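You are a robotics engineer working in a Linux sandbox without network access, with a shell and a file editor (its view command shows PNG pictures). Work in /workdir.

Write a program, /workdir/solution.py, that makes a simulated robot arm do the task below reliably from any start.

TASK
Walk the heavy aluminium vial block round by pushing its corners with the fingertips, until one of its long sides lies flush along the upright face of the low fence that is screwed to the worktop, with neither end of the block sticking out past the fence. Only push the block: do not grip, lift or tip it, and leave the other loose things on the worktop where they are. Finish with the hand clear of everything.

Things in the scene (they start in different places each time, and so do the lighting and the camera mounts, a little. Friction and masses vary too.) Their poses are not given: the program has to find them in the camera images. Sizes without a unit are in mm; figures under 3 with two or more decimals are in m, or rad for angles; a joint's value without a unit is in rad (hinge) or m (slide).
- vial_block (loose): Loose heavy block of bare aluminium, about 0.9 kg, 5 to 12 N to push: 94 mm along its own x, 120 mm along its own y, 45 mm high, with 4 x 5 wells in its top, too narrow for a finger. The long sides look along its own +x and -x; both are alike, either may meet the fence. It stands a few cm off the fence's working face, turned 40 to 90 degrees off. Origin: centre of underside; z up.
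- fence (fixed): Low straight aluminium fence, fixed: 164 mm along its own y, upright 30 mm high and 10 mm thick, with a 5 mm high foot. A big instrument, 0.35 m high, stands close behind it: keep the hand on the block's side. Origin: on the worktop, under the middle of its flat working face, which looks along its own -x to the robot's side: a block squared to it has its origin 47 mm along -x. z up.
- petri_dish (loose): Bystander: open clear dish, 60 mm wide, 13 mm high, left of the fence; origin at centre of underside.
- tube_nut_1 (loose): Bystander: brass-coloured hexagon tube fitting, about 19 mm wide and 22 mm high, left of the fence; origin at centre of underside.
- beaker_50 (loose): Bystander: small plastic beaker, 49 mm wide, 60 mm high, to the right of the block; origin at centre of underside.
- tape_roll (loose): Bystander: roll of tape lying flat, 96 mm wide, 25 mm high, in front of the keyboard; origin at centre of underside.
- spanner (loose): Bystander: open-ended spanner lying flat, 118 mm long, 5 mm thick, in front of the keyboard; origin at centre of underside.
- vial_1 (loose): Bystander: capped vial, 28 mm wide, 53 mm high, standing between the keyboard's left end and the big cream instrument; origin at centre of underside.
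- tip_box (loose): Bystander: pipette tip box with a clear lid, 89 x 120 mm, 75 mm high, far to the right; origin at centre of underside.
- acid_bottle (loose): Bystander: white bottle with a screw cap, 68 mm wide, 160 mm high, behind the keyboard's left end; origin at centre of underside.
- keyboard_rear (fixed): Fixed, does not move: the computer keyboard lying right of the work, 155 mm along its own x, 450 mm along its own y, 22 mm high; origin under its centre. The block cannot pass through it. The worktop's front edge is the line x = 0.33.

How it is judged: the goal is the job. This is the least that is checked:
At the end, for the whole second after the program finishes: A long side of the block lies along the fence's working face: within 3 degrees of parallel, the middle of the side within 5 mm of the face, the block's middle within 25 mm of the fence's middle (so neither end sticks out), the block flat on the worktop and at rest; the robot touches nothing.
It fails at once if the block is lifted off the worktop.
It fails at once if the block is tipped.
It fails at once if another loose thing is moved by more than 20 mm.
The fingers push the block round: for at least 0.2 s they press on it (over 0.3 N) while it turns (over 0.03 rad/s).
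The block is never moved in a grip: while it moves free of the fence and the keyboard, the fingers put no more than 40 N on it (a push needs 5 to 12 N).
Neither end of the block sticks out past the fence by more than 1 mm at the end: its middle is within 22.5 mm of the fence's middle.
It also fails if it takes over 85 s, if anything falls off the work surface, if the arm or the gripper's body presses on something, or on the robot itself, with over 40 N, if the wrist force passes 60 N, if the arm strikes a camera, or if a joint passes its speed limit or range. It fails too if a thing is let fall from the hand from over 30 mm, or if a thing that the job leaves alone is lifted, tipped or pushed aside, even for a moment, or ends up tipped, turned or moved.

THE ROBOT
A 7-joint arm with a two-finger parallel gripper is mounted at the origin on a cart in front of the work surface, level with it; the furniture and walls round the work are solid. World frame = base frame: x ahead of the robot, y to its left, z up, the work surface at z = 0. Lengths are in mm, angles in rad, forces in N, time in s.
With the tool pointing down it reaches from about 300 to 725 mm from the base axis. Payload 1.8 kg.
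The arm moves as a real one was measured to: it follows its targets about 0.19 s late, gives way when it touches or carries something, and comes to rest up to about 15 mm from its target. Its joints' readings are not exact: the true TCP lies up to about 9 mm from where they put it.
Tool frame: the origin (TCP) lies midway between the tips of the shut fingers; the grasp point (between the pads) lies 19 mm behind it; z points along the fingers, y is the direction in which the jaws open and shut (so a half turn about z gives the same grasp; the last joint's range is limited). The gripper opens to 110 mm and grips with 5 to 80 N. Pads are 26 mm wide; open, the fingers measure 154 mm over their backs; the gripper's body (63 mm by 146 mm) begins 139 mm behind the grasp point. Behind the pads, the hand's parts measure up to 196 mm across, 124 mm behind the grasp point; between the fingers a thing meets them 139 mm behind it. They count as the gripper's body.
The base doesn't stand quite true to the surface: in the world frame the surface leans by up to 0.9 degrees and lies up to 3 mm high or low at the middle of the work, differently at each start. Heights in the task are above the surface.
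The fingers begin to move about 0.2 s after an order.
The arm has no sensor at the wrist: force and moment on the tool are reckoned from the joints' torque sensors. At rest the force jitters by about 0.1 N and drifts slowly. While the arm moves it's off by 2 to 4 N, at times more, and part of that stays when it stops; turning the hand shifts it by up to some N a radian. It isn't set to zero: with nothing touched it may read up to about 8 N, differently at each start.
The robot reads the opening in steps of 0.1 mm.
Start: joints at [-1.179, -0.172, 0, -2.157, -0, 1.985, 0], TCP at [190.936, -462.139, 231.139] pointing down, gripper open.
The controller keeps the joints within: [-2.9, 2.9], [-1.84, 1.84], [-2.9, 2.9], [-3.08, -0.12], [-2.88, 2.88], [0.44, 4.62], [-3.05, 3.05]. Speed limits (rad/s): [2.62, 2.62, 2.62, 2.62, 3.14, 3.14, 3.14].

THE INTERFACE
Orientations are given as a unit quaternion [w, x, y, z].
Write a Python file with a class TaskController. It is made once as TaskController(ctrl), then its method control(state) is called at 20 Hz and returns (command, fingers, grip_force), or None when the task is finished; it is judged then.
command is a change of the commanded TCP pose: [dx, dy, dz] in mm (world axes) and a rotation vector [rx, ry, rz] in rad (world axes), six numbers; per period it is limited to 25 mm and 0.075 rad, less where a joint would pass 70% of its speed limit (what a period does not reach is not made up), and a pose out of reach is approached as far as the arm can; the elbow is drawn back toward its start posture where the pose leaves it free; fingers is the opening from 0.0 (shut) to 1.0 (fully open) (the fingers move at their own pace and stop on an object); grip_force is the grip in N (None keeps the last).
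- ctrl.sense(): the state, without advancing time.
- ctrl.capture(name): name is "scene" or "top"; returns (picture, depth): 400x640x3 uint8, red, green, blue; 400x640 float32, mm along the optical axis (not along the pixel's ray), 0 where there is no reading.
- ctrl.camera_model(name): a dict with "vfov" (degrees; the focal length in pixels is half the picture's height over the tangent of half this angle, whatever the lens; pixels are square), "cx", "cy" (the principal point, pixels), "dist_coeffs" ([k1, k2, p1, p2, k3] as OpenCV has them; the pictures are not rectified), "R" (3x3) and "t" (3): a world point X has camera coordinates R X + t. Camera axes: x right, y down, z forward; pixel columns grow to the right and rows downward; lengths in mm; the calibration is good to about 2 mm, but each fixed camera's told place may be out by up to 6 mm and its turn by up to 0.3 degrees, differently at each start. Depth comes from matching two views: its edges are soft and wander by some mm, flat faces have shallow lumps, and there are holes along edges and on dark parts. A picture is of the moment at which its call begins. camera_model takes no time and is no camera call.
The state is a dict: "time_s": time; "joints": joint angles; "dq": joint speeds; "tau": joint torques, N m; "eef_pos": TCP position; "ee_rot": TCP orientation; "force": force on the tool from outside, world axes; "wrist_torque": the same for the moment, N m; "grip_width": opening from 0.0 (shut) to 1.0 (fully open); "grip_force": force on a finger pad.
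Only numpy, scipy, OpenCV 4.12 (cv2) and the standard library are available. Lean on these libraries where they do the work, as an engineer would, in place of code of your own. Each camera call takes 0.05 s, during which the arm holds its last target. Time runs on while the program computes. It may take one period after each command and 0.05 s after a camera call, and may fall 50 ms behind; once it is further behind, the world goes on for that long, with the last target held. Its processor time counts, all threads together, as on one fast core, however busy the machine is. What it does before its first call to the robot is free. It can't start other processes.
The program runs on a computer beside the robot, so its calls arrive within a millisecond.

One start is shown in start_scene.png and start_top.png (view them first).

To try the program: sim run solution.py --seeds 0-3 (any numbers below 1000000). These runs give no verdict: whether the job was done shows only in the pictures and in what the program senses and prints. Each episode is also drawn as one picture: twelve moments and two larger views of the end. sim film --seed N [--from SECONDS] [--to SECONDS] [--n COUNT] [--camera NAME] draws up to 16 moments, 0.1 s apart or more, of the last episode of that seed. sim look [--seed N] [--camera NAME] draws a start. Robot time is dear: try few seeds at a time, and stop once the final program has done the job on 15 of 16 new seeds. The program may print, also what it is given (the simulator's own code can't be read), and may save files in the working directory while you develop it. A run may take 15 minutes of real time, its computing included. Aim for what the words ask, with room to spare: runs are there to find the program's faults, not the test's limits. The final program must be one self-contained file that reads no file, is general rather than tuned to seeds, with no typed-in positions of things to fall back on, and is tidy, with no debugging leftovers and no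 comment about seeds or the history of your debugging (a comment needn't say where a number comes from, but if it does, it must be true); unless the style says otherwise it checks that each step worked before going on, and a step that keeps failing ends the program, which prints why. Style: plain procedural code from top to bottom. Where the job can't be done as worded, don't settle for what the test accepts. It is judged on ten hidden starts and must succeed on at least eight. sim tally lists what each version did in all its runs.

View /workdir/start_scene.png

View /workdir/start_top.png

```bash
cd /workdir; ls -la; sim --help; nproc; python3 -c "import numpy, scipy, cv2; print(numpy.__version__, scipy.__version__, cv2.__version__)"; python3 -c "import matplotlib"
```

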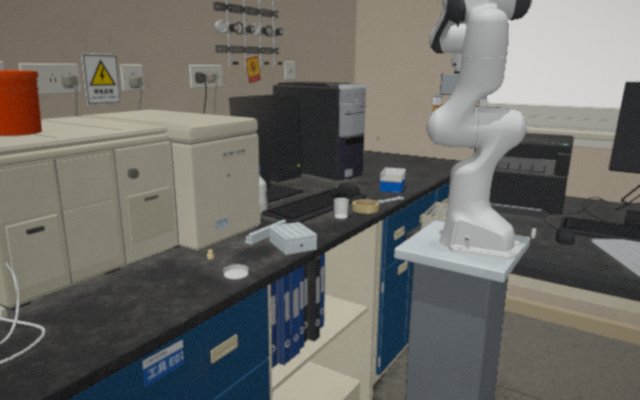

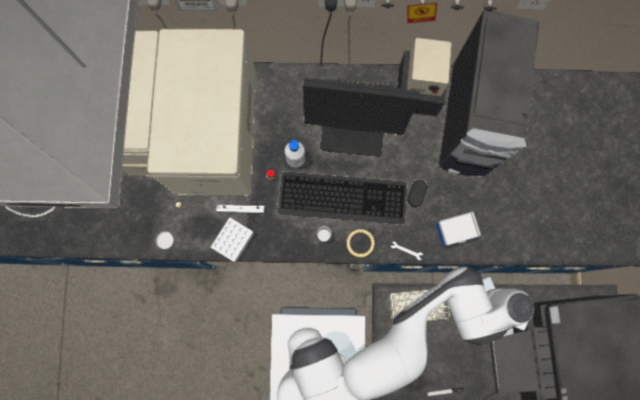

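```text
total 756
drwxr-xr-x  3 agent agent   4096 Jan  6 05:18 .
drwxr-xr-x 23 root  root    4096 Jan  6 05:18 ..
drwxr-xr-x  2 agent agent   4096 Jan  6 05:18 pics
-rw-r--r--  1 agent agent 383202 Jan  1  1970 start_scene.png
-rw-r--r--  1 agent agent 376370 Jan  1  1970 start_top.png
usage: sim [-h] {run,look,film,tally} ...

positional arguments:
  {run,look,film,tally}

options:
  -h, --help            show this help message and exit
4
2.3.5 1.16.1 4.12.0
Traceback (most recent call last):
  File "<string>", line 1, in <module>
    import matplotlib
ModuleNotFoundError: No module named 'matplotlib'
```

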